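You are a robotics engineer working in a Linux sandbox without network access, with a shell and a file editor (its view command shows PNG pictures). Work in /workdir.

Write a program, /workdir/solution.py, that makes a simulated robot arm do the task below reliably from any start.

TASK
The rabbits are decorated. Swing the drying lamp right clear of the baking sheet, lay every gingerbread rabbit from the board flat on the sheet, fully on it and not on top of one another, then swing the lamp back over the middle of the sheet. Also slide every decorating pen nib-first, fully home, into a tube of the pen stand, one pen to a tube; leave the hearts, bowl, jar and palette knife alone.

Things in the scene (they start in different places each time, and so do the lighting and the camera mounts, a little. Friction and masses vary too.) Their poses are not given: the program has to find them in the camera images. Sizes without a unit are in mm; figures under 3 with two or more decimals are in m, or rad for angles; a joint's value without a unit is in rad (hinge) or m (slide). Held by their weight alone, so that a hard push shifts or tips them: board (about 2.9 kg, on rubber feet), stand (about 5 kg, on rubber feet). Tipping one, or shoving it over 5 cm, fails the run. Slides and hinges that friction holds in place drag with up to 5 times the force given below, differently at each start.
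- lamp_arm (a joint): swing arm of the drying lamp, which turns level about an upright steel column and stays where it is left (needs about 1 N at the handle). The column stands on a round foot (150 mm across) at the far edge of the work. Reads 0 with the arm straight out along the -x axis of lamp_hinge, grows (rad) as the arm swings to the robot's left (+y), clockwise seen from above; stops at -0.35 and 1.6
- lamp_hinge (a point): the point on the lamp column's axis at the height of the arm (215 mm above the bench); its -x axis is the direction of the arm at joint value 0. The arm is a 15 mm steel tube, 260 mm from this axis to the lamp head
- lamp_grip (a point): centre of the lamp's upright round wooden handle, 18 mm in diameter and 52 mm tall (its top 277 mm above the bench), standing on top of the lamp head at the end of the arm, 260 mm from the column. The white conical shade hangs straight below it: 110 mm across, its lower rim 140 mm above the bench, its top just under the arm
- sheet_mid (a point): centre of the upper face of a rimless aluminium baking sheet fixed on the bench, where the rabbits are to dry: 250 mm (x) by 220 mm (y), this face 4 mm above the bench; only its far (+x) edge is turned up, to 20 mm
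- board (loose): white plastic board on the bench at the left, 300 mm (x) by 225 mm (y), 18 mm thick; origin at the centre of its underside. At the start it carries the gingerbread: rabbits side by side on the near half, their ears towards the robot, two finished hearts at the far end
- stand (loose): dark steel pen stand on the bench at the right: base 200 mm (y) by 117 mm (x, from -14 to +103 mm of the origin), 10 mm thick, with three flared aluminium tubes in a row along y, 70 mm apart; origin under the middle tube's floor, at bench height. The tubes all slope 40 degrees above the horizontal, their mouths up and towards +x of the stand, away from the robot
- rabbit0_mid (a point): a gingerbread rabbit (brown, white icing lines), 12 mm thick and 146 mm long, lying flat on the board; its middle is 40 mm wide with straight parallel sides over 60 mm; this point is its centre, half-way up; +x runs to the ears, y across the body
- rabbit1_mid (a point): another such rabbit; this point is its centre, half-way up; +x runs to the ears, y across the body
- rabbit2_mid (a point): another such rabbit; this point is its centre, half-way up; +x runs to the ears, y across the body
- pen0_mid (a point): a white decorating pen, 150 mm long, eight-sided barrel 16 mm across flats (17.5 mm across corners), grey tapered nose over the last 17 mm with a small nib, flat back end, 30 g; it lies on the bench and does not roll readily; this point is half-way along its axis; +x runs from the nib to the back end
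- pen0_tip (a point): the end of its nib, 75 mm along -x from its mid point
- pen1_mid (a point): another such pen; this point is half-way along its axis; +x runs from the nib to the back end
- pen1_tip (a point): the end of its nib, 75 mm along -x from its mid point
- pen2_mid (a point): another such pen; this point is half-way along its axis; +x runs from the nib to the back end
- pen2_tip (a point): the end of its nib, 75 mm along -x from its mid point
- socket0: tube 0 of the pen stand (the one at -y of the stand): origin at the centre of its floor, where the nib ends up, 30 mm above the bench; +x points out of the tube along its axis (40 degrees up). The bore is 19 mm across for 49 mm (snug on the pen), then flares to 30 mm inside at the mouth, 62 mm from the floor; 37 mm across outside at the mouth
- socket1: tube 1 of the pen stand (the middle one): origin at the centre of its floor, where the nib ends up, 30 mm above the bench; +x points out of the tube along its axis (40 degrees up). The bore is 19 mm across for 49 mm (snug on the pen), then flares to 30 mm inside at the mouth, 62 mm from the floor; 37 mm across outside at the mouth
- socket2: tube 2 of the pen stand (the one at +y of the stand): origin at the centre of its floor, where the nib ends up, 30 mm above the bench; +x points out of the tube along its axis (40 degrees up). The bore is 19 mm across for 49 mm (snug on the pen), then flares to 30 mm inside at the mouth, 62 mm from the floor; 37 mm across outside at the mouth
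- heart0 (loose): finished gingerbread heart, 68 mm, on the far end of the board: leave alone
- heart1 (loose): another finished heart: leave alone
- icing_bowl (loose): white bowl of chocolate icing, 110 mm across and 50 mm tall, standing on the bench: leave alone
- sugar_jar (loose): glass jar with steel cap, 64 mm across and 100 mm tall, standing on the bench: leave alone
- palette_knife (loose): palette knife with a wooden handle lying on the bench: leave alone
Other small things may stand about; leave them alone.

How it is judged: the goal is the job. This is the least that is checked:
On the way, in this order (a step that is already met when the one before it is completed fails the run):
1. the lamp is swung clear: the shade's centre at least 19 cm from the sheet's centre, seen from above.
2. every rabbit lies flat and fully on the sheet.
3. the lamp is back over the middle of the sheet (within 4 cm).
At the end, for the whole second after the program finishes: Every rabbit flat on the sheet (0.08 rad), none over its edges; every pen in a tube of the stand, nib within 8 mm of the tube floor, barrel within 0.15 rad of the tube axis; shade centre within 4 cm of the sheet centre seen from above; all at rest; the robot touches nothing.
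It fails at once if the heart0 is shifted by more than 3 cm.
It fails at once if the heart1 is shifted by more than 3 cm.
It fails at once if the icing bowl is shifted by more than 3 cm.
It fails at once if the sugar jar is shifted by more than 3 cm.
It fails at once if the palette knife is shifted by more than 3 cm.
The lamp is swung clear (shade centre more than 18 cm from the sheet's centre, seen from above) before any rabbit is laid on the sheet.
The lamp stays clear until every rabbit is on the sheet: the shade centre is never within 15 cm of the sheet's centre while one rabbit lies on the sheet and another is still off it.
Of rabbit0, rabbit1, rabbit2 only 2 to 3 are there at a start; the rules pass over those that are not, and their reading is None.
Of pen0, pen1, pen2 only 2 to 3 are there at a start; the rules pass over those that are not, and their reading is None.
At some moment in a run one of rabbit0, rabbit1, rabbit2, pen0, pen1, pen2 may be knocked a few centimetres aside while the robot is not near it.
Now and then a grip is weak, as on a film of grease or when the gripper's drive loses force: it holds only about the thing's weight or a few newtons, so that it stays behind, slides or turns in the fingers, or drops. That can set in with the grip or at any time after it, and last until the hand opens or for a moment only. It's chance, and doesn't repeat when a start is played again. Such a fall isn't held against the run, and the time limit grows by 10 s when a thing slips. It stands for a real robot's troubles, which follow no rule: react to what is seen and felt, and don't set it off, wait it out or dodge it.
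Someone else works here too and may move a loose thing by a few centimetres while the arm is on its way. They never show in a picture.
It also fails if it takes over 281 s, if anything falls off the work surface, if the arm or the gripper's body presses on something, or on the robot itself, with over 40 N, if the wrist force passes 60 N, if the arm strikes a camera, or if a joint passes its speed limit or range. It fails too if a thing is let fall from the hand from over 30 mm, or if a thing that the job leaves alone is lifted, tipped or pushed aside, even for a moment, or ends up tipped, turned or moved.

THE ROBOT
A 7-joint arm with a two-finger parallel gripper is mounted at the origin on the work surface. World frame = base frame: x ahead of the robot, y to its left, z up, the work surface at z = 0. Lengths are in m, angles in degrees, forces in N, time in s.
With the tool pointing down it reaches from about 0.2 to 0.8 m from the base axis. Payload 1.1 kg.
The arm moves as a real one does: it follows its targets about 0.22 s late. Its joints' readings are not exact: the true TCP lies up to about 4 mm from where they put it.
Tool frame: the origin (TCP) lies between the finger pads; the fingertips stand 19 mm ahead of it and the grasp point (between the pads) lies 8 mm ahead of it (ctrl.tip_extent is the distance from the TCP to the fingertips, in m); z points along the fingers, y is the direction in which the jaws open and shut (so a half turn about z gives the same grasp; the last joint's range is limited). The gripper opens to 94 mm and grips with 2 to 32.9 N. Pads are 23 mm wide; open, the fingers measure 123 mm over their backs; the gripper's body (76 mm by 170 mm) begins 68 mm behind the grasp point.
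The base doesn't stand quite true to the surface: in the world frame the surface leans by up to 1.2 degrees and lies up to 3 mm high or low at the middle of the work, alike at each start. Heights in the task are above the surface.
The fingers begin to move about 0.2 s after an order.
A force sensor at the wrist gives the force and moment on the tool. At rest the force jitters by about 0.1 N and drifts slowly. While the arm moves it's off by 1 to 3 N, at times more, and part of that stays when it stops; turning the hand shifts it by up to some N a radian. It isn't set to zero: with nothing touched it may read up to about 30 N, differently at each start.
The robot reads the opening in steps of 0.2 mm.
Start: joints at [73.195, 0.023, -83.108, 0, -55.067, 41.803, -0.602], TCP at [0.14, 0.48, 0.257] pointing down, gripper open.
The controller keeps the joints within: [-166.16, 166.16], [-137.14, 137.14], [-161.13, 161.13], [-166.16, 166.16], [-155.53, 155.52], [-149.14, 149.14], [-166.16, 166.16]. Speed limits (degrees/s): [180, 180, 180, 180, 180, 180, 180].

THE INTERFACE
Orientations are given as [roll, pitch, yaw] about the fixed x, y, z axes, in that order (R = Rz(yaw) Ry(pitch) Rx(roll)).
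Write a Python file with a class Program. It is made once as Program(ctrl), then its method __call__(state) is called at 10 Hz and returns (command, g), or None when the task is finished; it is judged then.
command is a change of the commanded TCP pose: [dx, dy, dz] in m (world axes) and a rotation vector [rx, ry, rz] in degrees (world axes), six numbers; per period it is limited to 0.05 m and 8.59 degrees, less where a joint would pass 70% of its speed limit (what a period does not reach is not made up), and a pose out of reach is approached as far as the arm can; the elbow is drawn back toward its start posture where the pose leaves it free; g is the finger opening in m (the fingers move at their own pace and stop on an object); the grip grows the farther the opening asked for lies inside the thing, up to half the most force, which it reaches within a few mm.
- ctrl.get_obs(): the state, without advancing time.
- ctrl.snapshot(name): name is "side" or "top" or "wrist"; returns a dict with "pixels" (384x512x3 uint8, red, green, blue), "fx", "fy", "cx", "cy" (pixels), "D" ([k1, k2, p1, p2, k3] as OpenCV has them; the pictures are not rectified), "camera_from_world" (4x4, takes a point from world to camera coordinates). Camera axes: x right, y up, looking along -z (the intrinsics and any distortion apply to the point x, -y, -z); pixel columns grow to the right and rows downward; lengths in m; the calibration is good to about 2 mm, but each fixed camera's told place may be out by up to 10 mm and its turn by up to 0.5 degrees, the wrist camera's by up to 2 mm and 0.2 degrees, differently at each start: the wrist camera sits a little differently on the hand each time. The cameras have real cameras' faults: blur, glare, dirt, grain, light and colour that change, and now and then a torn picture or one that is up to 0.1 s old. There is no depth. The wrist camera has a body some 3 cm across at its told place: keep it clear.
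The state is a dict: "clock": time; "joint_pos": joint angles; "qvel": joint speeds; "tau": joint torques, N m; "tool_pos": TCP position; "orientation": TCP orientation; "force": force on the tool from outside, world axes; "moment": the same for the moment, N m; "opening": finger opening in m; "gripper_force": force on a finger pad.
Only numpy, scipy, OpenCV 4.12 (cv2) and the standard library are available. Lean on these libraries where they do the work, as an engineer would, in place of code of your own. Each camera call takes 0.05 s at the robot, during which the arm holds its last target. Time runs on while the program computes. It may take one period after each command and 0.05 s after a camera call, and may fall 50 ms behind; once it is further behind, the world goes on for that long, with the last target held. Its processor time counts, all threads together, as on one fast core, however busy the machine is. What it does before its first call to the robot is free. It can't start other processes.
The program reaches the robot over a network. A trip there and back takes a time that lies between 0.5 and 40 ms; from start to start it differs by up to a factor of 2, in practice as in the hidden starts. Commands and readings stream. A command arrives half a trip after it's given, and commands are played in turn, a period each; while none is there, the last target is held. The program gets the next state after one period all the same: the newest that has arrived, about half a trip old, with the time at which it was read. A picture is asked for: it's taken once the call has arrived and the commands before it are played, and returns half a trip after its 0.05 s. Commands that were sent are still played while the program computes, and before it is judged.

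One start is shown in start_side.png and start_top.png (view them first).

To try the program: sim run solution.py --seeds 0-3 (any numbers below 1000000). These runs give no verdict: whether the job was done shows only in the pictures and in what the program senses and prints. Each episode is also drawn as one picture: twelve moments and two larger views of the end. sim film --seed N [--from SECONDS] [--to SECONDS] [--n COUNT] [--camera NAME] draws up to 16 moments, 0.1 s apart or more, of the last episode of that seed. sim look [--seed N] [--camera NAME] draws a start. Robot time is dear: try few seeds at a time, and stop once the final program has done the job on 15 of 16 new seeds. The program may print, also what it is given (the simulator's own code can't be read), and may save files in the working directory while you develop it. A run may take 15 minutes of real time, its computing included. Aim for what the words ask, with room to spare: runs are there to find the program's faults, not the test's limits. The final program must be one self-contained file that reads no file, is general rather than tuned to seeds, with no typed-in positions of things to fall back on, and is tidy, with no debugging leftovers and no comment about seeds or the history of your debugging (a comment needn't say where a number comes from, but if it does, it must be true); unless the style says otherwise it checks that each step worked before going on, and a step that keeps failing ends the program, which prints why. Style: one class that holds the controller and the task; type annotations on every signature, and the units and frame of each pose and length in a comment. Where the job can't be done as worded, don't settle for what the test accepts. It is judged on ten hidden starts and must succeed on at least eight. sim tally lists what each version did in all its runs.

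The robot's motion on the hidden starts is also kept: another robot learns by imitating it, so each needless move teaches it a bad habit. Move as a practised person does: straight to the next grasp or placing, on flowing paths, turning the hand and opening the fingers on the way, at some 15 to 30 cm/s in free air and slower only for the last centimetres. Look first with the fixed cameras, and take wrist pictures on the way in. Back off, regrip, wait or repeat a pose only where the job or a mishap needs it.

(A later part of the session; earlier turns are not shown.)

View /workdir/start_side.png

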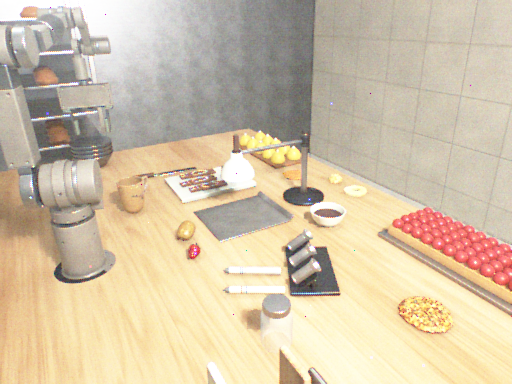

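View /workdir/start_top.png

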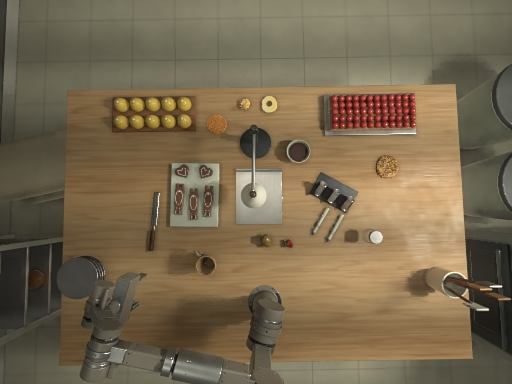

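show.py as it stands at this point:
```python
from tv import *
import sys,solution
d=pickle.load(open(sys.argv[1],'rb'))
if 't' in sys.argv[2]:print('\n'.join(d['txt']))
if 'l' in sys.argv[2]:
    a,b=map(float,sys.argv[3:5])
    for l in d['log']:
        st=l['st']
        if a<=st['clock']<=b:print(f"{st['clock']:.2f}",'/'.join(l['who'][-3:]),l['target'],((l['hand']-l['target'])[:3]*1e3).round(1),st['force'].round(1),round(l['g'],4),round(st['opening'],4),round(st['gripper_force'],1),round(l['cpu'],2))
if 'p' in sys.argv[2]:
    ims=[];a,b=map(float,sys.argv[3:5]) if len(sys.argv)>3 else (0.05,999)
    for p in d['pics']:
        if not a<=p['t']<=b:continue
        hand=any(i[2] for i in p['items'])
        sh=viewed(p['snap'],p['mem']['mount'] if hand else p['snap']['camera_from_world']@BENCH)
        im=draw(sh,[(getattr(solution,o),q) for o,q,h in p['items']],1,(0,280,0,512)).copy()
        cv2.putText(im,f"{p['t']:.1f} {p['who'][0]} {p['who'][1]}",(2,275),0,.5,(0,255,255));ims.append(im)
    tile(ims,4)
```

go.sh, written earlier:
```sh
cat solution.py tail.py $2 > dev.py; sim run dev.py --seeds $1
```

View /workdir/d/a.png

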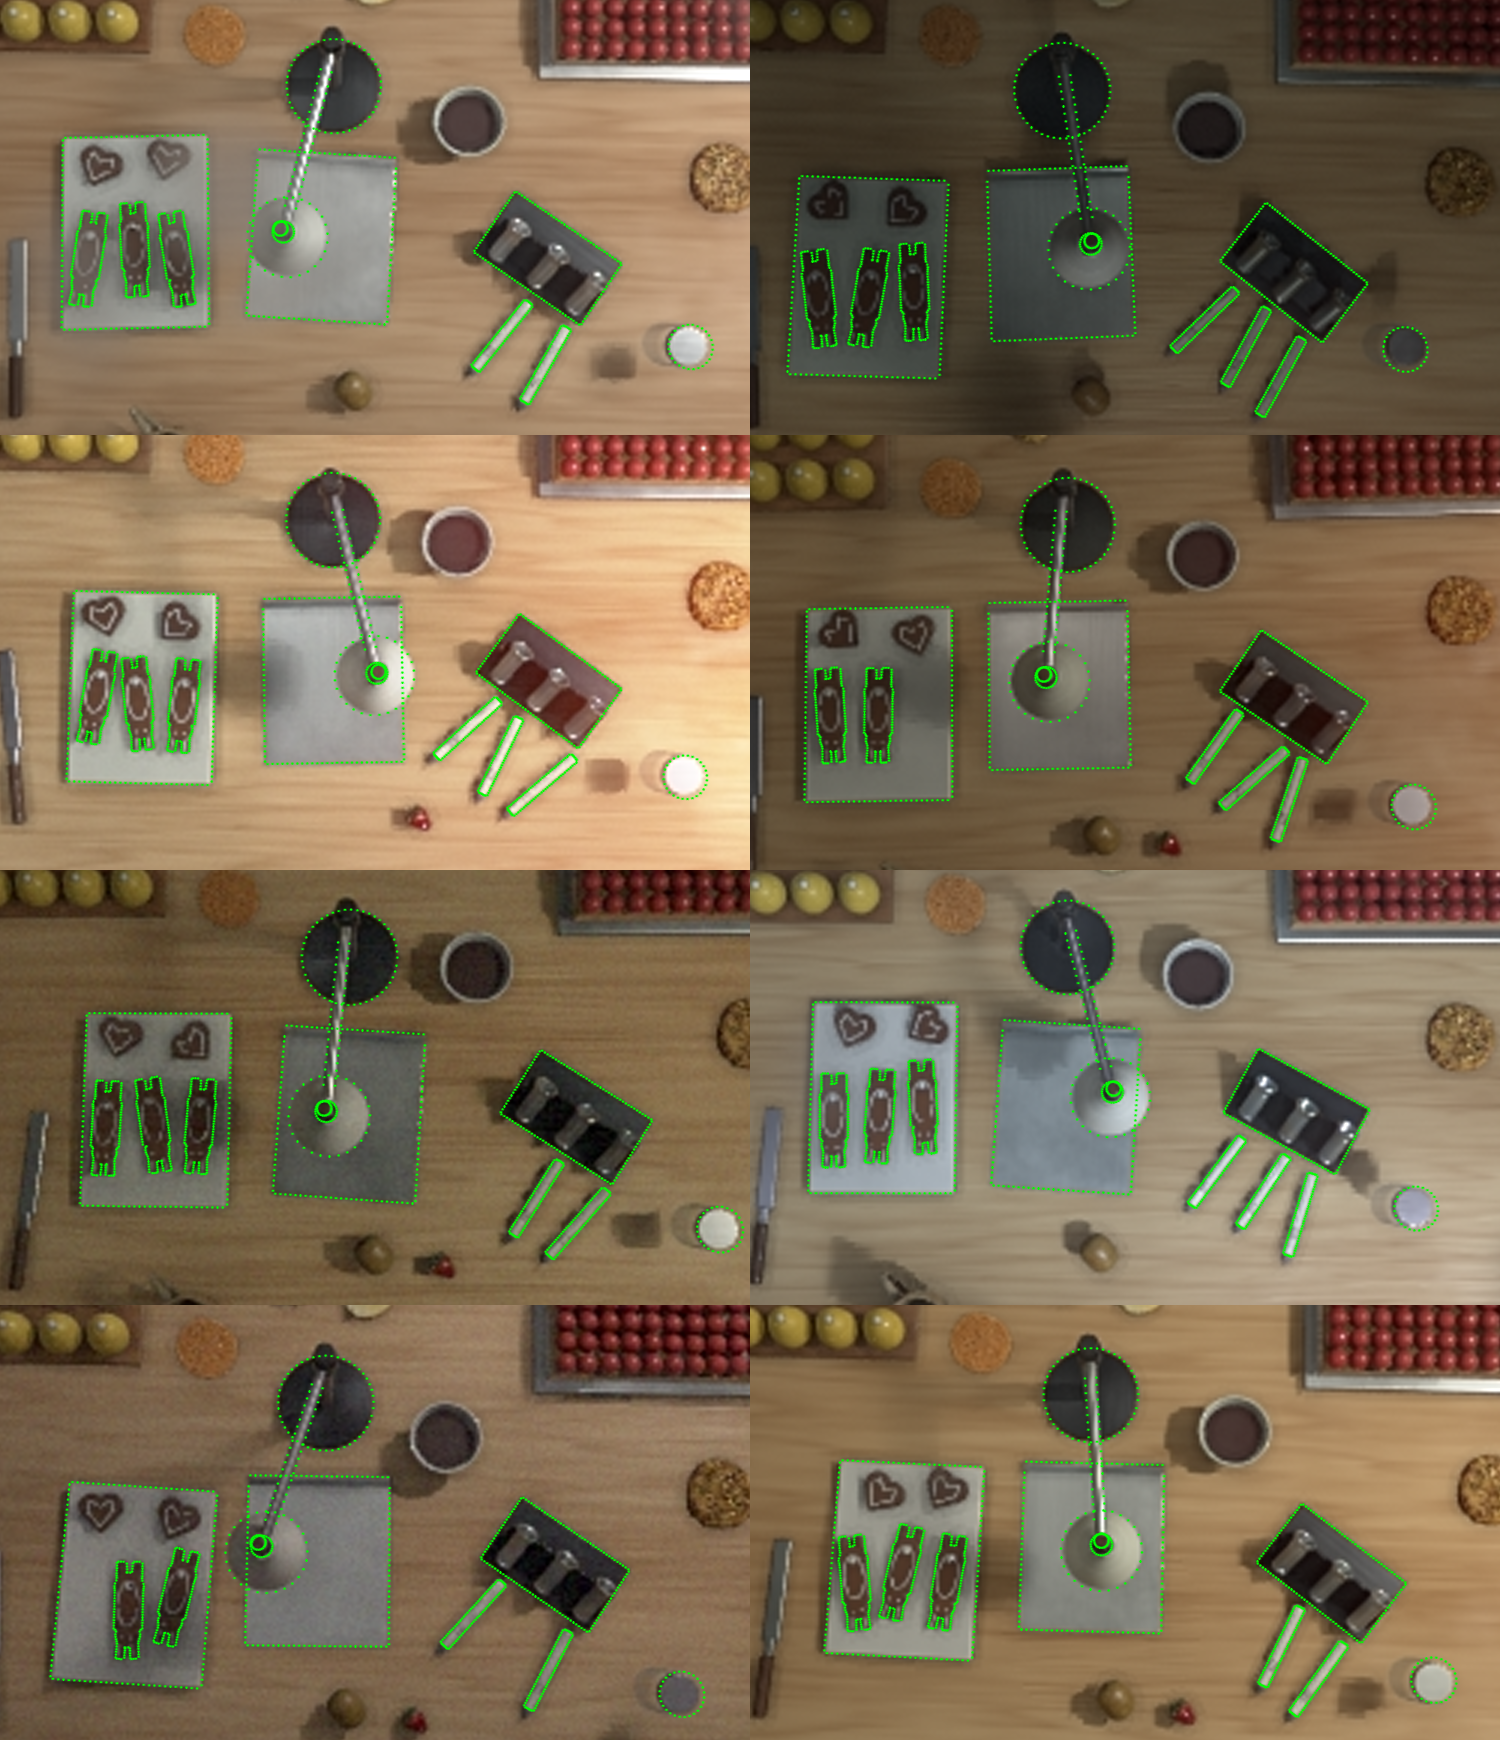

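```bash
cd /workdir; mkdir -p old; mv d/r*.pkl old/; sh go.sh 4-7 | grep -v drawn; for f in d/r*.pkl; do echo $f; python3 show.py $f t | sed 's/array//g' | grep -E "held|insert|seated|stand|occ|side|lower 0.0[0-9]"; done
```

```text
seed 4: ran (58.28 s, 0.42 s of it while the program computed)
  peaks (forces smoothed over 0.04 s; joint_speed as a share of its limit): {'wrist_N': 19.28, 'joint_speed': 0.43}
  printed:
    Done: 2 rabbits laid, 3 pens stowed.
    LOG d/r20329_22376.pkl
seed 5: ran (69.86 s, 0.47 s of it while the program computed)
  peaks (forces smoothed over 0.04 s; joint_speed as a share of its limit): {'wrist_N': 16.12, 'joint_speed': 0.53}; upsets: ['pen2 knocked at 61.6 s']
  printed:
    42.2 s: the grip on the pen slipped
    Done: 3 rabbits laid, 3 pens stowed.
    LOG d/r7003_22409.pkl
seed 6: ran (52.53 s, 0.37 s of it while the program computed)
  peaks (forces smoothed over 0.04 s; joint_speed as a share of its limit): {'wrist_N': 18.68, 'joint_speed': 0.44}; upsets: ['rabbit0 knocked at 21.7 s']
  printed:
    33.9 s: the grip on the pen slipped
    Done: 2 rabbits laid, 2 pens stowed.
    LOG d/r10748_22344.pkl
seed 7: ran (93.3 s, 1.9 s of it while the program computed)
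  peaks (forces smoothed over 0.04 s; joint_speed as a share of its limit): {'wrist_N': 15.99, 'joint_speed': 0.42}; upsets: ['rabbit2 knocked at 33.1 s']
  printed:
    25.6 s: the grip on the rabbit slipped
    53.8 s: a rabbit is out of place
    81.2 s: dragging a part clear of its neighbour
    87.1 s: dragging a part clear of its neighbour
    Stopped at 91.9 s: a rabbit cannot be found or laid on the sheet
    LOG d/r15199_22479.pkl
4 run
d/r10748_22344.pkl
22.4 stand True [ 0.4713 -0.3076  0.0005 -0.6009  0.    ] 0.94
25.3 held [-0.013  -0.     -0.0076  0.      0.    ] [-0.01   -0.0008 -0.0076  0.      0.    ]
26.6 held [-0.013  -0.     -0.0076  0.      0.    ] [-0.008  -0.0012 -0.0076  0.      0.    ]
29.1 insert True offset [0.0054 0.0007 0.0008] peakF 7.6
29.4 seated True [ 0.0062  0.0007 -0.002 ] 0.58
31.5 stand True [ 0.4722 -0.3075  0.0003 -0.5965  0.    ] 0.87
36.0 stand True [ 0.4724 -0.3075  0.0002 -0.5974  0.    ] 0.87
38.9 held [-0.0131 -0.     -0.0075  0.      0.    ] [-0.0111 -0.0008 -0.0075  0.      0.    ]
40.2 held [-0.0131 -0.     -0.0075  0.      0.    ] [-0.0101 -0.0013 -0.0075  0.      0.    ]
42.8 insert True offset [ 0.0039 -0.0002  0.0008] peakF 7.2
43.1 seated True [ 0.0052  0.0002 -0.0019] 0.73
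46.9 occ 0.07 1.0
46.9 occ -0.07 1.0
46.9 occ 0.07 1.0
46.9 occ -0.07 1.0
51.0 side 0.998
d/r15199_22479.pkl
34.1 stand True [ 0.4522 -0.315   0.0001 -0.6466  0.    ] 0.95
37.0 held [-0.0132 -0.     -0.0076  0.      0.    ] [-0.0102  0.0005 -0.0076  0.      0.    ]
38.3 held [-0.0132 -0.     -0.0076  0.      0.    ] [-0.0102  0.0002 -0.0076  0.      0.    ]
40.9 insert True offset [0.004  0.0005 0.0005] peakF 6.3
41.2 seated True [ 0.0053  0.0003 -0.0021] 0.93
43.1 stand True [ 0.4526 -0.3147 -0.0004 -0.6466  0.    ] 0.92
45.8 held [-0.0131 -0.     -0.0076  0.      0.    ] [-0.0111  0.0005 -0.0076  0.      0.    ]
47.2 held [-0.0131 -0.     -0.0076  0.      0.    ] [-0.0111  0.0001 -0.0076  0.      0.    ]
49.8 insert True offset [ 0.0033 -0.0001  0.0005] peakF 6.0
50.1 seated True [ 0.0053  0.0001 -0.0022] 0.93
53.8 occ 0.0 1.0
53.8 occ -0.07 1.0
53.8 occ 0.0 1.0
53.8 occ -0.07 1.0
84.2 lower 0.005901100441437164
90.1 lower 0.0059048432120662395
d/r20329_22376.pkl
24.0 stand True [ 0.4568 -0.2958 -0.0028 -0.6332  0.    ] 0.91
26.9 held [-0.0131 -0.     -0.0076  0.      0.    ] [-0.0121 -0.0002 -0.0076  0.      0.    ]
28.3 held [-0.0131 -0.     -0.0076  0.      0.    ] [-0.0111 -0.0005 -0.0076  0.      0.    ]
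30.8 insert True offset [0.0051 0.0007 0.0007] peakF 7.9
31.1 seated True [ 0.0041  0.0012 -0.0019] 0.97
32.9 stand True [ 0.4571 -0.2955 -0.003  -0.6334  0.    ] 0.9
35.8 held [-0.013  -0.     -0.0077  0.      0.    ] [-0.012  -0.0002 -0.0077  0.      0.    ]
37.2 held [-0.013  -0.     -0.0077  0.      0.    ] [-0.011  -0.0004 -0.0077  0.      0.    ]
39.6 insert True offset [0.0051 0.0006 0.0006] peakF 6.5
39.9 seated True [ 0.0049  0.0005 -0.0015] 0.99
41.9 stand True [ 0.4577 -0.2953 -0.0029 -0.6334  0.    ] 0.87
44.8 held [-0.0132 -0.     -0.0078  0.      0.    ] [-0.0132 -0.0004 -0.0078  0.      0.    ]
46.1 held [-0.0132 -0.     -0.0078  0.      0.    ] [-0.0112 -0.0003 -0.0078  0.      0.    ]
48.6 insert True offset [ 0.0051 -0.0001  0.0007] peakF 7.0
48.9 seated True [ 0.0033  0.0002 -0.0021] 0.98
52.7 occ 0.07 1.0
52.7 occ 0.0 1.0
52.7 occ -0.07 1.0
56.6 side 0.962
d/r7003_22409.pkl
30.9 stand True [ 0.467  -0.308  -0.0018 -0.5201  0.    ] 0.9
33.8 held [-0.0131 -0.     -0.0076  0.      0.    ] [-0.0131 -0.0009 -0.0076  0.      0.    ]
35.1 held [-0.0131 -0.     -0.0076  0.      0.    ] [-0.0111 -0.0011 -0.0076  0.      0.    ]
37.6 insert True offset [0.0044 0.0007 0.0012] peakF 6.2
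37.9 seated True [ 0.0034  0.001  -0.0022] 0.99
39.8 stand True [ 0.4679 -0.3076 -0.0018 -0.5194  0.    ] 0.9
44.4 stand True [ 0.468  -0.3076 -0.0017 -0.5203  0.    ] 0.9
47.2 held [-0.0131 -0.     -0.0076  0.      0.    ] [-0.0131 -0.0006 -0.0076  0.      0.    ]
48.6 held [-0.0131 -0.     -0.0076  0.      0.    ] [-0.0111 -0.001  -0.0076  0.      0.    ]
51.2 insert True offset [ 0.0042 -0.0001  0.0014] peakF 6.9
51.5 seated True [ 0.0047  0.0005 -0.0011] 0.98
53.4 stand True [ 0.4688 -0.3073 -0.0018 -0.5192  0.    ] 0.85
56.1 held [-0.0072 -0.     -0.0076  0.      0.    ] [-0.0072 -0.0005 -0.0076  0.      0.    ]
57.5 held [-0.0072 -0.     -0.0076  0.      0.    ] [-0.0052 -0.0009 -0.0076  0.      0.    ]
60.0 insert True offset [ 0.0046 -0.0005  0.0014] peakF 7.2
60.3 seated True [ 0.0037 -0.0002 -0.0011] 0.99
64.1 occ 0.07 1.0
64.1 occ 0.0 1.0
64.1 occ -0.07 1.0
68.3 side 0.997
```

```bash
cd /workdir; python3 show.py d/r15199_22479.pkl tp 53 99 | sed 's/array//g' | awk '$1>53' | cut -c1-260; python3 show.py d/r15199_22479.pkl l 24.5 26.5;python3 show.py d/r15199_22479.pkl l 83.5 86.2; python3 show.py d/r10748_22344.pkl l 33.2 34.3;  python3 show.py d/r7003_22409.pkl l 41.6 42.6; python3 show.py d/r7003_22409.pkl t | grep plan
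```

View /workdir/d/a.png

```text
53.8 lower 0.0
53.8 rabbits [(([0.5098, 0.0978, 0.0107, 3.1286, 0.    ]), 0.92), (([ 0.5105, -0.0318,  0.0107,  3.102 ,  0.    ]), 0.83), (([0.4656, 0.0094, 0.0107, 3.1217, 0.    ]), 0.81)] board [ 0.4889  0.3182 -0.0003 -0.029   0.    ]
53.8 occ 0.0 1.0
53.8 occ -0.07 1.0
53.8 rabbits [(([0.5102, 0.097 , 0.0107, 3.1415, 0.    ]), 0.89), (([ 0.51  , -0.0317,  0.0107,  3.1058,  0.    ]), 0.87), (([0.4657, 0.0088, 0.0107, 3.1271, 0.    ]), 0.81)] board [ 0.4889  0.3182 -0.0003 -0.029   0.    ]
53.8 occ 0.0 1.0
53.8 occ -0.07 1.0
57.4 rabbits [(([0.5105, 0.0949, 0.0107, 3.1493, 0.    ]), 0.94), (([ 0.5106, -0.0351,  0.0107,  3.0889,  0.    ]), 0.82), (([0.4644, 0.0054, 0.0107, 3.1968, 0.    ]), 0.68)] board [ 0.4909  0.3182 -0.0003 -0.0294  0.    ]
59.5 rabbits [(([0.5137, 0.0933, 0.0107, 3.1961, 0.    ]), 0.64)] board [ 0.4909  0.3197 -0.0002 -0.0346  0.    ]
61.5 rabbits [(([0.5106, 0.095 , 0.0107, 3.1488, 0.    ]), 0.93), (([ 0.5103, -0.0349,  0.0107,  3.0889,  0.    ]), 0.81), (([0.4647, 0.0029, 0.0107, 3.1636, 0.    ]), 0.62)] board [ 0.491   0.3182 -0.0002 -0.0292  0.    ]
63.6 rabbits [(([0.5131, 0.0955, 0.0107, 3.1378, 0.    ]), 0.96), (([ 0.5128, -0.0371,  0.0107,  3.1452,  0.    ]), 0.97)] board [ 0.491   0.3197 -0.0002 -0.0348  0.    ]
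65.5 rabbits [(([0.5106, 0.095 , 0.0107, 3.1493, 0.    ]), 0.94), (([ 0.5103, -0.035 ,  0.0107,  3.0884,  0.    ]), 0.81), (([0.4647, 0.0029, 0.0107, 3.1624, 0.    ]), 0.62)] board [ 0.491   0.3181 -0.0002 -0.0295  0.    ]
67.6 rabbits [(([0.5133, 0.0955, 0.0107, 3.1385, 0.    ]), 0.96), (([ 0.5128, -0.037 ,  0.0107,  3.1449,  0.    ]), 0.96)] board [ 0.491   0.3197 -0.0001 -0.0345  0.    ]
69.6 rabbits [(([0.5107, 0.095 , 0.0107, 3.1497, 0.    ]), 0.94), (([ 0.5103, -0.035 ,  0.0107,  3.0895,  0.    ]), 0.8), (([0.4647, 0.0029, 0.0107, 3.163 , 0.    ]), 0.62)] board [ 0.491   0.3181 -0.0001 -0.0295  0.    ]
71.7 rabbits [(([0.5132, 0.0954, 0.0107, 3.1377, 0.    ]), 0.96), (([ 0.5126, -0.0371,  0.0107,  3.1467,  0.    ]), 0.92)] board [ 0.491   0.3195 -0.     -0.0359  0.    ]
73.7 rabbits [(([0.5107, 0.095 , 0.0107, 3.148 , 0.    ]), 0.92), (([ 0.5103, -0.0349,  0.0107,  3.0885,  0.    ]), 0.8)] board [ 0.491   0.3181 -0.     -0.0293  0.    ]
75.1 rabbits [(([0.5109, 0.0947, 0.0107, 3.146 , 0.    ]), 0.93), (([ 0.5106, -0.0355,  0.0107,  3.0933,  0.    ]), 0.83), (([0.4646, 0.0059, 0.0107, 3.204 , 0.    ]), 0.64)] board [ 0.4912  0.3182 -0.     -0.0293  0.    ]
77.2 rabbits [(([ 0.5125, -0.0371,  0.0107,  3.1456,  0.    ]), 0.93), (([0.5137, 0.0936, 0.0107, 3.1916, 0.    ]), 0.65)] board [ 0.4912  0.3195  0.     -0.0344  0.    ]
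79.1 rabbits [(([0.5106, 0.0948, 0.0107, 3.1475, 0.    ]), 0.95), (([ 0.5105, -0.0349,  0.0107,  3.0875,  0.    ]), 0.83), (([0.4647, 0.0067, 0.0107, 3.1992, 0.    ]), 0.69)] board [ 0.491   0.3182  0.     -0.0293  0.    ]
81.2 rabbits [(([ 0.5125, -0.0364,  0.0107,  3.1277,  0.    ]), 0.71), (([0.5131, 0.0954, 0.0107, 3.1406, 0.    ]), 0.96), (([0.4654, 0.0043, 0.0107, 3.1682, 0.    ]), 0.82)] board [ 0.491   0.3195  0.0001 -0.0338  0.    ]
81.2 plan [0.4654 0.0075 0.0192 0.0266 0.    ] 0.0495 -0.0147
84.2 lower 0.005901100441437164
87.1 rabbits [(([0.5133, 0.0955, 0.0107, 3.1381, 0.    ]), 0.96), (([ 0.5123, -0.0375,  0.0107,  3.1456,  0.    ]), 0.95), (([0.4641, 0.0075, 0.0107, 3.1507, 0.    ]), 0.92)] board [ 0.491   0.3196  0.0001 -0.0335  0.    ]
87.1 plan [0.4641 0.0107 0.0192 0.0091 0.    ] 0.0495 -0.0116
90.1 lower 0.0059048432120662395
24.50 lower/lower/move [0.4536 0.3905 0.0378 0.1539 0.    ] [ 0.   2.3 21.5] [ 1.2 -6.3  0.2] 0.056 0.0561 0.0 0.0
24.60 lower/lower/move [0.4536 0.3905 0.0348 0.1539 0.    ] [ 0.3  0.9 15.2] [ 0.8 -6.9  0. ] 0.056 0.0561 0.0 0.0
24.70 lower/lower/move [0.4536 0.3905 0.0325 0.1539 0.    ] [ 0.6  0.7 12.3] [ 0.7 -6.9  0.7] 0.056 0.0561 0.0 0.0
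24.80 pick/lower/lower [0.4536 0.3905 0.0325 0.1539 0.    ] [0.7 0.7 8.6] [ 1.  -6.6  0.8] 0.056 0.0561 0.0 0.0
24.90 pick/lower/lower [0.4536 0.3905 0.0325 0.1539 0.    ] [0.6 0.6 5.2] [ 1.  -6.9  0.5] 0.056 0.0561 0.0 0.0
25.00 pick/grip/wait [0.4536 0.3905 0.0325 0.1539 0.    ] [0.4 0.4 2.8] [ 1.2 -6.4  0.3] 0.028 0.0561 0.0 0.0
25.10 pick/grip/wait [0.4536 0.3905 0.0325 0.1539 0.    ] [0.3 0.4 1.7] [ 1.  -6.7  0.5] 0.028 0.0561 0.0 0.0
25.20 pick/grip/wait [0.4536 0.3905 0.0325 0.1539 0.    ] [0.4 0.4 1.3] [ 1.2 -6.6  0.7] 0.028 0.0561 0.0 0.0
25.30 pick/grip/wait [0.4536 0.3905 0.0325 0.1539 0.    ] [0.4 0.4 1.2] [ 1.  -6.7  0.6] 0.028 0.0464 0.0 0.0
25.40 pick/grip/wait [0.4536 0.3905 0.0325 0.1539 0.    ] [0.4 0.4 1.1] [ 1.1 -6.6  1.5] 0.028 0.0398 16.4 0.0
25.50 lower/lower/move [0.4536 0.3905 0.0358 0.1539 0.    ] [ 0.4  0.4 -2.3] [ 1.1 -6.5  1.4] 0.028 0.0398 16.4 0.0
25.60 lower/lower/move [0.4536 0.3905 0.0341 0.1539 0.    ] [ 0.5  0.5 -0.6] [ 1.  -6.7  0.8] 0.028 0.04 2.9 0.0
25.70 lower/lower/move [0.4536 0.3905 0.0325 0.1539 0.    ] [0.5 0.5 1.1] [ 1.  -6.7  1. ] 0.028 0.04 2.5 0.0
25.80 put_back/lower/lower [0.4536 0.3905 0.0325 0.1539 0.    ] [0.5 0.5 1.1] [ 1.  -6.5  1. ] 0.028 0.04 2.5 0.0
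25.90 put_back/lower/lower [0.4536 0.3905 0.0325 0.1539 0.    ] [0.5 0.5 1.1] [ 0.9 -6.6  0.9] 0.028 0.04 2.5 0.0
26.00 put_back/release/wait [0.4536 0.3905 0.0325 0.1539 0.    ] [0.5 0.5 1.1] [ 1.  -6.7  0.8] 0.056 0.04 2.5 0.0
26.10 put_back/release/wait [0.4536 0.3905 0.0325 0.1539 0.    ] [0.5 0.5 1.1] [ 1.  -6.6  0.9] 0.056 0.04 2.5 0.0
26.20 sight_rabbits/look/move [0.4536 0.3905 0.0355 0.1539 0.    ] [ 0.5  0.5 -1.9] [ 1.4 -6.3  0.7] 0.056 0.04 2.5 0.0
26.30 sight_rabbits/look/move [0.4536 0.3905 0.0444 0.1539 0.    ] [  0.1   0.2 -11. ] [ 0.9 -6.6  0.5] 0.056 0.0494 0.0 0.0
26.40 sight_rabbits/look/move [0.4534 0.3905 0.0592 0.1539 0.    ] [  0.   -0.1 -25.9] [ 1.  -6.4  0.7] 0.056 0.0553 0.0 0.0
26.50 sight_rabbits/look/move [0.451  0.3901 0.0757 0.1539 0.    ] [  1.3  -0.7 -42.5] [ 1.8 -6.5  0.4] 0.056 0.0559 0.0 0.0
83.58 lower/lower/move [0.4654 0.0043 0.0299 0.0266 0.    ] [0.2 0.6 5.6] [ 0.7 -6.7  0.1] 0.0 0.0004 0.0 0.0
83.68 lower/lower/move [0.4654 0.0043 0.0285 0.0266 0.    ] [0.2 0.6 5.6] [ 1.1 -7.   0.3] 0.0 0.0004 0.0 0.0
83.78 lower/lower/move [0.4654 0.0043 0.027  0.0266 0.    ] [0.2 0.6 5.6] [ 1.  -7.   0.4] 0.0 0.0004 0.0 0.0
83.88 lower/lower/move [0.4654 0.0043 0.0256 0.0266 0.    ] [0.2 0.6 5.6] [ 0.7 -7.   0.6] 0.0 0.0004 0.0 0.0
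83.98 lower/lower/move [0.4654 0.0043 0.0244 0.0266 0.    ] [0.2 0.6 5.3] [ 0.4 -6.9  0.8] 0.0 0.0004 0.0 0.0
84.08 drag_aside/lower/lower [0.4654 0.0043 0.0296 0.0266 0.    ] [ 0.2  0.6 -1. ] [-0.9 -7.  11.3] 0.0 0.0004 5.5 0.0
84.18 lay_rabbits/lay_rabbit/drag_aside [0.4654 0.0043 0.0303 0.0266 0.    ] [ 0.2  0.6 -1.7] [-2.5 -6.8 15.9] 0.0 0.0004 7.8 0.0
84.28 lay_rabbits/lay_rabbit/drag_aside [0.4654 0.0043 0.031  0.0266 0.    ] [ 0.2  0.6 -2.4] [-2.5 -6.7 16. ] 0.0 0.0004 7.8 0.0
84.38 lay_rabbits/lay_rabbit/drag_aside [0.4654 0.0043 0.0317 0.0266 0.    ] [ 0.2  0.6 -3.1] [-2.7 -6.9 16. ] 0.0 0.0004 7.8 0.0
84.48 lay_rabbits/lay_rabbit/drag_aside [0.4654 0.0043 0.0323 0.0266 0.    ] [ 0.2  0.6 -3.7] [-1.5 -6.7 15.1] 0.0 0.0004 7.3 0.0
84.58 lay_rabbits/lay_rabbit/drag_aside [0.4654 0.0067 0.0328 0.0266 0.    ] [ 0.3 -1.8 -4.3] [-0.4 -6.7 13.9] 0.0 0.0004 6.8 0.0
84.68 lay_rabbits/lay_rabbit/drag_aside [0.4653 0.0091 0.0333 0.0266 0.    ] [ 0.3 -4.2 -4.8] [ 0.6 -6.8 12.9] 0.0 0.0004 6.3 0.0
84.78 lay_rabbits/lay_rabbit/drag_aside [0.4653 0.0115 0.0338 0.0266 0.    ] [ 0.4 -6.7 -5.2] [ 1.4 -6.8 12. ] 0.0 0.0004 5.9 0.0
84.88 lay_rabbits/lay_rabbit/drag_aside [0.4652 0.014  0.0341 0.0266 0.    ] [ 0.4 -9.1 -5.5] [ 2.1 -7.   9.4] 0.0 0.0004 4.5 0.0
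84.98 lay_rabbits/lay_rabbit/drag_aside [0.4651 0.0164 0.0341 0.0266 0.    ] [  0.1 -11.4  -5.5] [ 1.4 -8.3  5.4] 0.0 0.0004 2.5 0.0
85.08 lay_rabbits/lay_rabbit/drag_aside [0.4651 0.0188 0.0342 0.0266 0.    ] [ -0.2 -12.3  -5.5] [ 1.1 -8.1  5.2] 0.0 0.0004 2.4 0.0
85.18 lay_rabbits/lay_rabbit/drag_aside [0.465  0.0212 0.0339 0.0266 0.    ] [ -1.3 -11.8  -5. ] [ 0.9 -7.2  0.3] 0.0 0.0004 0.0 0.0
85.28 lay_rabbits/lay_rabbit/drag_aside [0.4649 0.0237 0.0336 0.0266 0.    ] [ -2.  -10.3  -3.6] [ 1.3 -7.  -0.1] 0.0 0.0004 0.0 0.0
85.38 lay_rabbits/lay_rabbit/drag_aside [0.4649 0.0261 0.0334 0.0266 0.    ] [-2.  -8.9 -2.2] [ 0.7 -7.2  1. ] 0.0 0.0004 0.0 0.0
85.48 lay_rabbits/lay_rabbit/drag_aside [0.4648 0.0285 0.0332 0.0266 0.    ] [-1.7 -8.  -1. ] [ 0.8 -7.2  0.7] 0.0 0.0004 0.0 0.0
85.58 lay_rabbits/lay_rabbit/drag_aside [0.4647 0.0309 0.0329 0.0266 0.    ] [-0.6 -7.4  0.3] [ 0.8 -7.1  0.3] 0.0 0.0004 0.0 0.0
85.68 lay_rabbits/lay_rabbit/drag_aside [0.4647 0.0309 0.0327 0.0266 0.    ] [-0.2 -4.8  1.1] [ 1.  -7.3  0.4] 0.0 0.0004 0.0 0.0
85.78 lay_rabbits/lay_rabbit/drag_aside [0.4647 0.0309 0.0324 0.0266 0.    ] [ 0.  -2.5  1.6] [ 0.7 -7.4  0.2] 0.0 0.0004 0.0 0.0
85.88 lay_rabbits/lay_rabbit/drag_aside [0.4647 0.0309 0.0321 0.0266 0.    ] [ 0.1 -0.9  2. ] [ 1.2 -6.9  0.4] 0.0 0.0004 0.0 0.0
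85.98 sight_rabbits/look/move [0.4647 0.0309 0.0349 0.0266 0.    ] [ 0.  -0.  -0.7] [ 1.  -6.8  0.2] 0.0 0.0004 0.0 0.0
86.08 sight_rabbits/look/move [0.4647 0.0309 0.0432 0.0266 0.    ] [ 0.   0.3 -9.1] [ 1.  -6.8  0.3] 0.0 0.0004 0.0 0.0
86.18 sight_rabbits/look/move [0.4646 0.0308 0.0571 0.0266 0.    ] [  0.1   0.5 -22.9] [ 1.1 -6.9 -0.3] 0.0 0.0004 0.0 0.0
33.25 pick/grip/wait [ 0.3506 -0.3204  0.0148 -0.4903  0.    ] [0.3 0.3 2.8] [-1.3  1.5  1.1] 0.004 0.032 0.0 0.0
33.35 pick/grip/wait [ 0.3506 -0.3204  0.0148 -0.4903  0.    ] [0.3 0.3 1.7] [-1.   1.3  0.9] 0.004 0.032 0.0 0.0
33.45 pick/grip/wait [ 0.3506 -0.3204  0.0148 -0.4903  0.    ] [0.3 0.3 1.3] [-1.   1.2  1. ] 0.004 0.032 0.0 0.0
33.55 pick/grip/wait [ 0.3506 -0.3204  0.0148 -0.4903  0.    ] [0.3 0.3 1.1] [-0.9  1.4  1. ] 0.004 0.0223 0.0 0.0
33.65 pick/grip/wait [ 0.3506 -0.3204  0.0148 -0.4903  0.    ] [0.3 0.3 1.1] [-1.   1.3  2. ] 0.004 0.0159 16.4 0.0
33.75 stow_pen/carry_pen/move [ 0.3506 -0.3204  0.0181 -0.4903  0.    ] [ 0.3  0.3 -2.2] [-1.   1.5  1.9] 0.004 0.0159 16.4 0.0
33.85 lower/lower/move [ 0.3506 -0.3204  0.0164 -0.4903  0.    ] [ 0.3  0.3 -0.6] [-0.9  1.3  1.4] 0.004 0.0159 3.8 0.0
33.95 lower/lower/move [ 0.3506 -0.3204  0.0148 -0.4903  0.    ] [0.3 0.3 1.1] [-1.   1.2  1.3] 0.004 0.0159 3.7 0.0
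34.05 put_back/lower/lower [ 0.3506 -0.3204  0.0148 -0.4903  0.    ] [0.3 0.3 1.1] [-1.   1.3  1.4] 0.004 0.0159 3.7 0.0
34.15 put_back/lower/lower [ 0.3506 -0.3204  0.0148 -0.4903  0.    ] [0.3 0.3 1.1] [-0.9  1.2  1.4] 0.004 0.0159 3.7 0.0
34.25 put_back/release/wait [ 0.3506 -0.3204  0.0148 -0.4903  0.    ] [0.3 0.3 1.1] [-0.8  1.1  1.2] 0.032 0.0159 3.7 0.0
41.62 pick/grip/wait [ 0.3849 -0.2743  0.0127 -0.62    0.    ] [-0.2 -0.5  2.9] [ 3.6 -7.9 -0.9] 0.004 0.032 0.0 0.0
41.73 pick/grip/wait [ 0.3849 -0.2743  0.0127 -0.62    0.    ] [-0.2 -0.4  1.7] [ 3.6 -8.1 -0.8] 0.004 0.032 0.0 0.0
41.83 pick/grip/wait [ 0.3849 -0.2743  0.0127 -0.62    0.    ] [0.2 0.2 1.3] [ 3.9 -7.7 -0.9] 0.004 0.032 0.0 0.0
41.92 pick/grip/wait [ 0.3849 -0.2743  0.0127 -0.62    0.    ] [0.5 0.5 1.1] [ 4.  -7.7 -0.9] 0.004 0.0223 0.0 0.0
42.02 pick/grip/wait [ 0.3849 -0.2743  0.0127 -0.62    0.    ] [0.3 0.4 1.1] [ 3.8 -7.7  0.1] 0.004 0.0159 16.5 0.0
42.12 stow_pen/carry_pen/move [ 0.3849 -0.2743  0.016  -0.62    0.    ] [ 0.4  0.4 -2.2] [ 3.7 -7.6  0.2] 0.004 0.0159 16.4 0.0
42.23 lower/lower/move [ 0.3849 -0.2743  0.0144 -0.62    0.    ] [ 0.4  0.3 -0.6] [ 3.8 -7.6 -0.8] 0.004 0.0161 1.0 0.0
42.33 lower/lower/move [ 0.3849 -0.2743  0.0127 -0.62    0.    ] [0.4 0.3 1.1] [ 3.7 -7.6 -0.8] 0.004 0.0161 0.8 0.0
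42.42 put_back/lower/lower [ 0.3849 -0.2743  0.0127 -0.62    0.    ] [0.4 0.3 1.1] [ 3.8 -7.8 -0.9] 0.004 0.0161 0.8 0.0
42.52 put_back/lower/lower [ 0.3849 -0.2743  0.0127 -0.62    0.    ] [0.4 0.3 1.1] [ 3.7 -7.7 -1. ] 0.004 0.0161 0.8 0.0
11.0 plan [0.5145 0.2583 0.0302 0.0473 0.    ] 0.0541 0.0122
11.0 plan [ 0.5012  0.3284  0.0302 -0.0556  0.    ] 0.0546 0.0133
11.0 plan [0.4953 0.4003 0.0302 0.02   0.    ] 0.056 0.0166
17.6 plan [ 0.5006  0.3271  0.0298 -0.0565  0.    ] 0.056 0.0176
17.6 plan [0.4951 0.3999 0.0298 0.0062 0.    ] 0.056 0.0171
24.3 plan [0.4948 0.3991 0.0305 0.0035 0.    ] 0.056 0.0655
30.9 plan [ 0.4163 -0.202   0.0127 -0.6686  0.    ] 0.032 0.047
30.9 plan [ 0.3837 -0.2747  0.0127 -0.6236  0.    ] 0.032 0.0325
30.9 plan [ 0.3418 -0.3287  0.0127 -0.3307  0.    ] 0.032 0.0048
39.8 plan [ 0.3849 -0.2743  0.0127 -0.62    0.    ] 0.032 0.033
39.8 plan [ 0.3426 -0.3287  0.0127 -0.3279  0.    ] 0.032 0.0052
44.4 plan [ 0.3847 -0.2744  0.0128 -0.6203  0.    ] 0.032 0.0328
44.4 plan [ 0.3426 -0.3287  0.0128 -0.3279  0.    ] 0.032 0.0052
53.4 plan [ 0.3436 -0.3282  0.0127 -0.3271  0.    ] 0.032 0.0055
```

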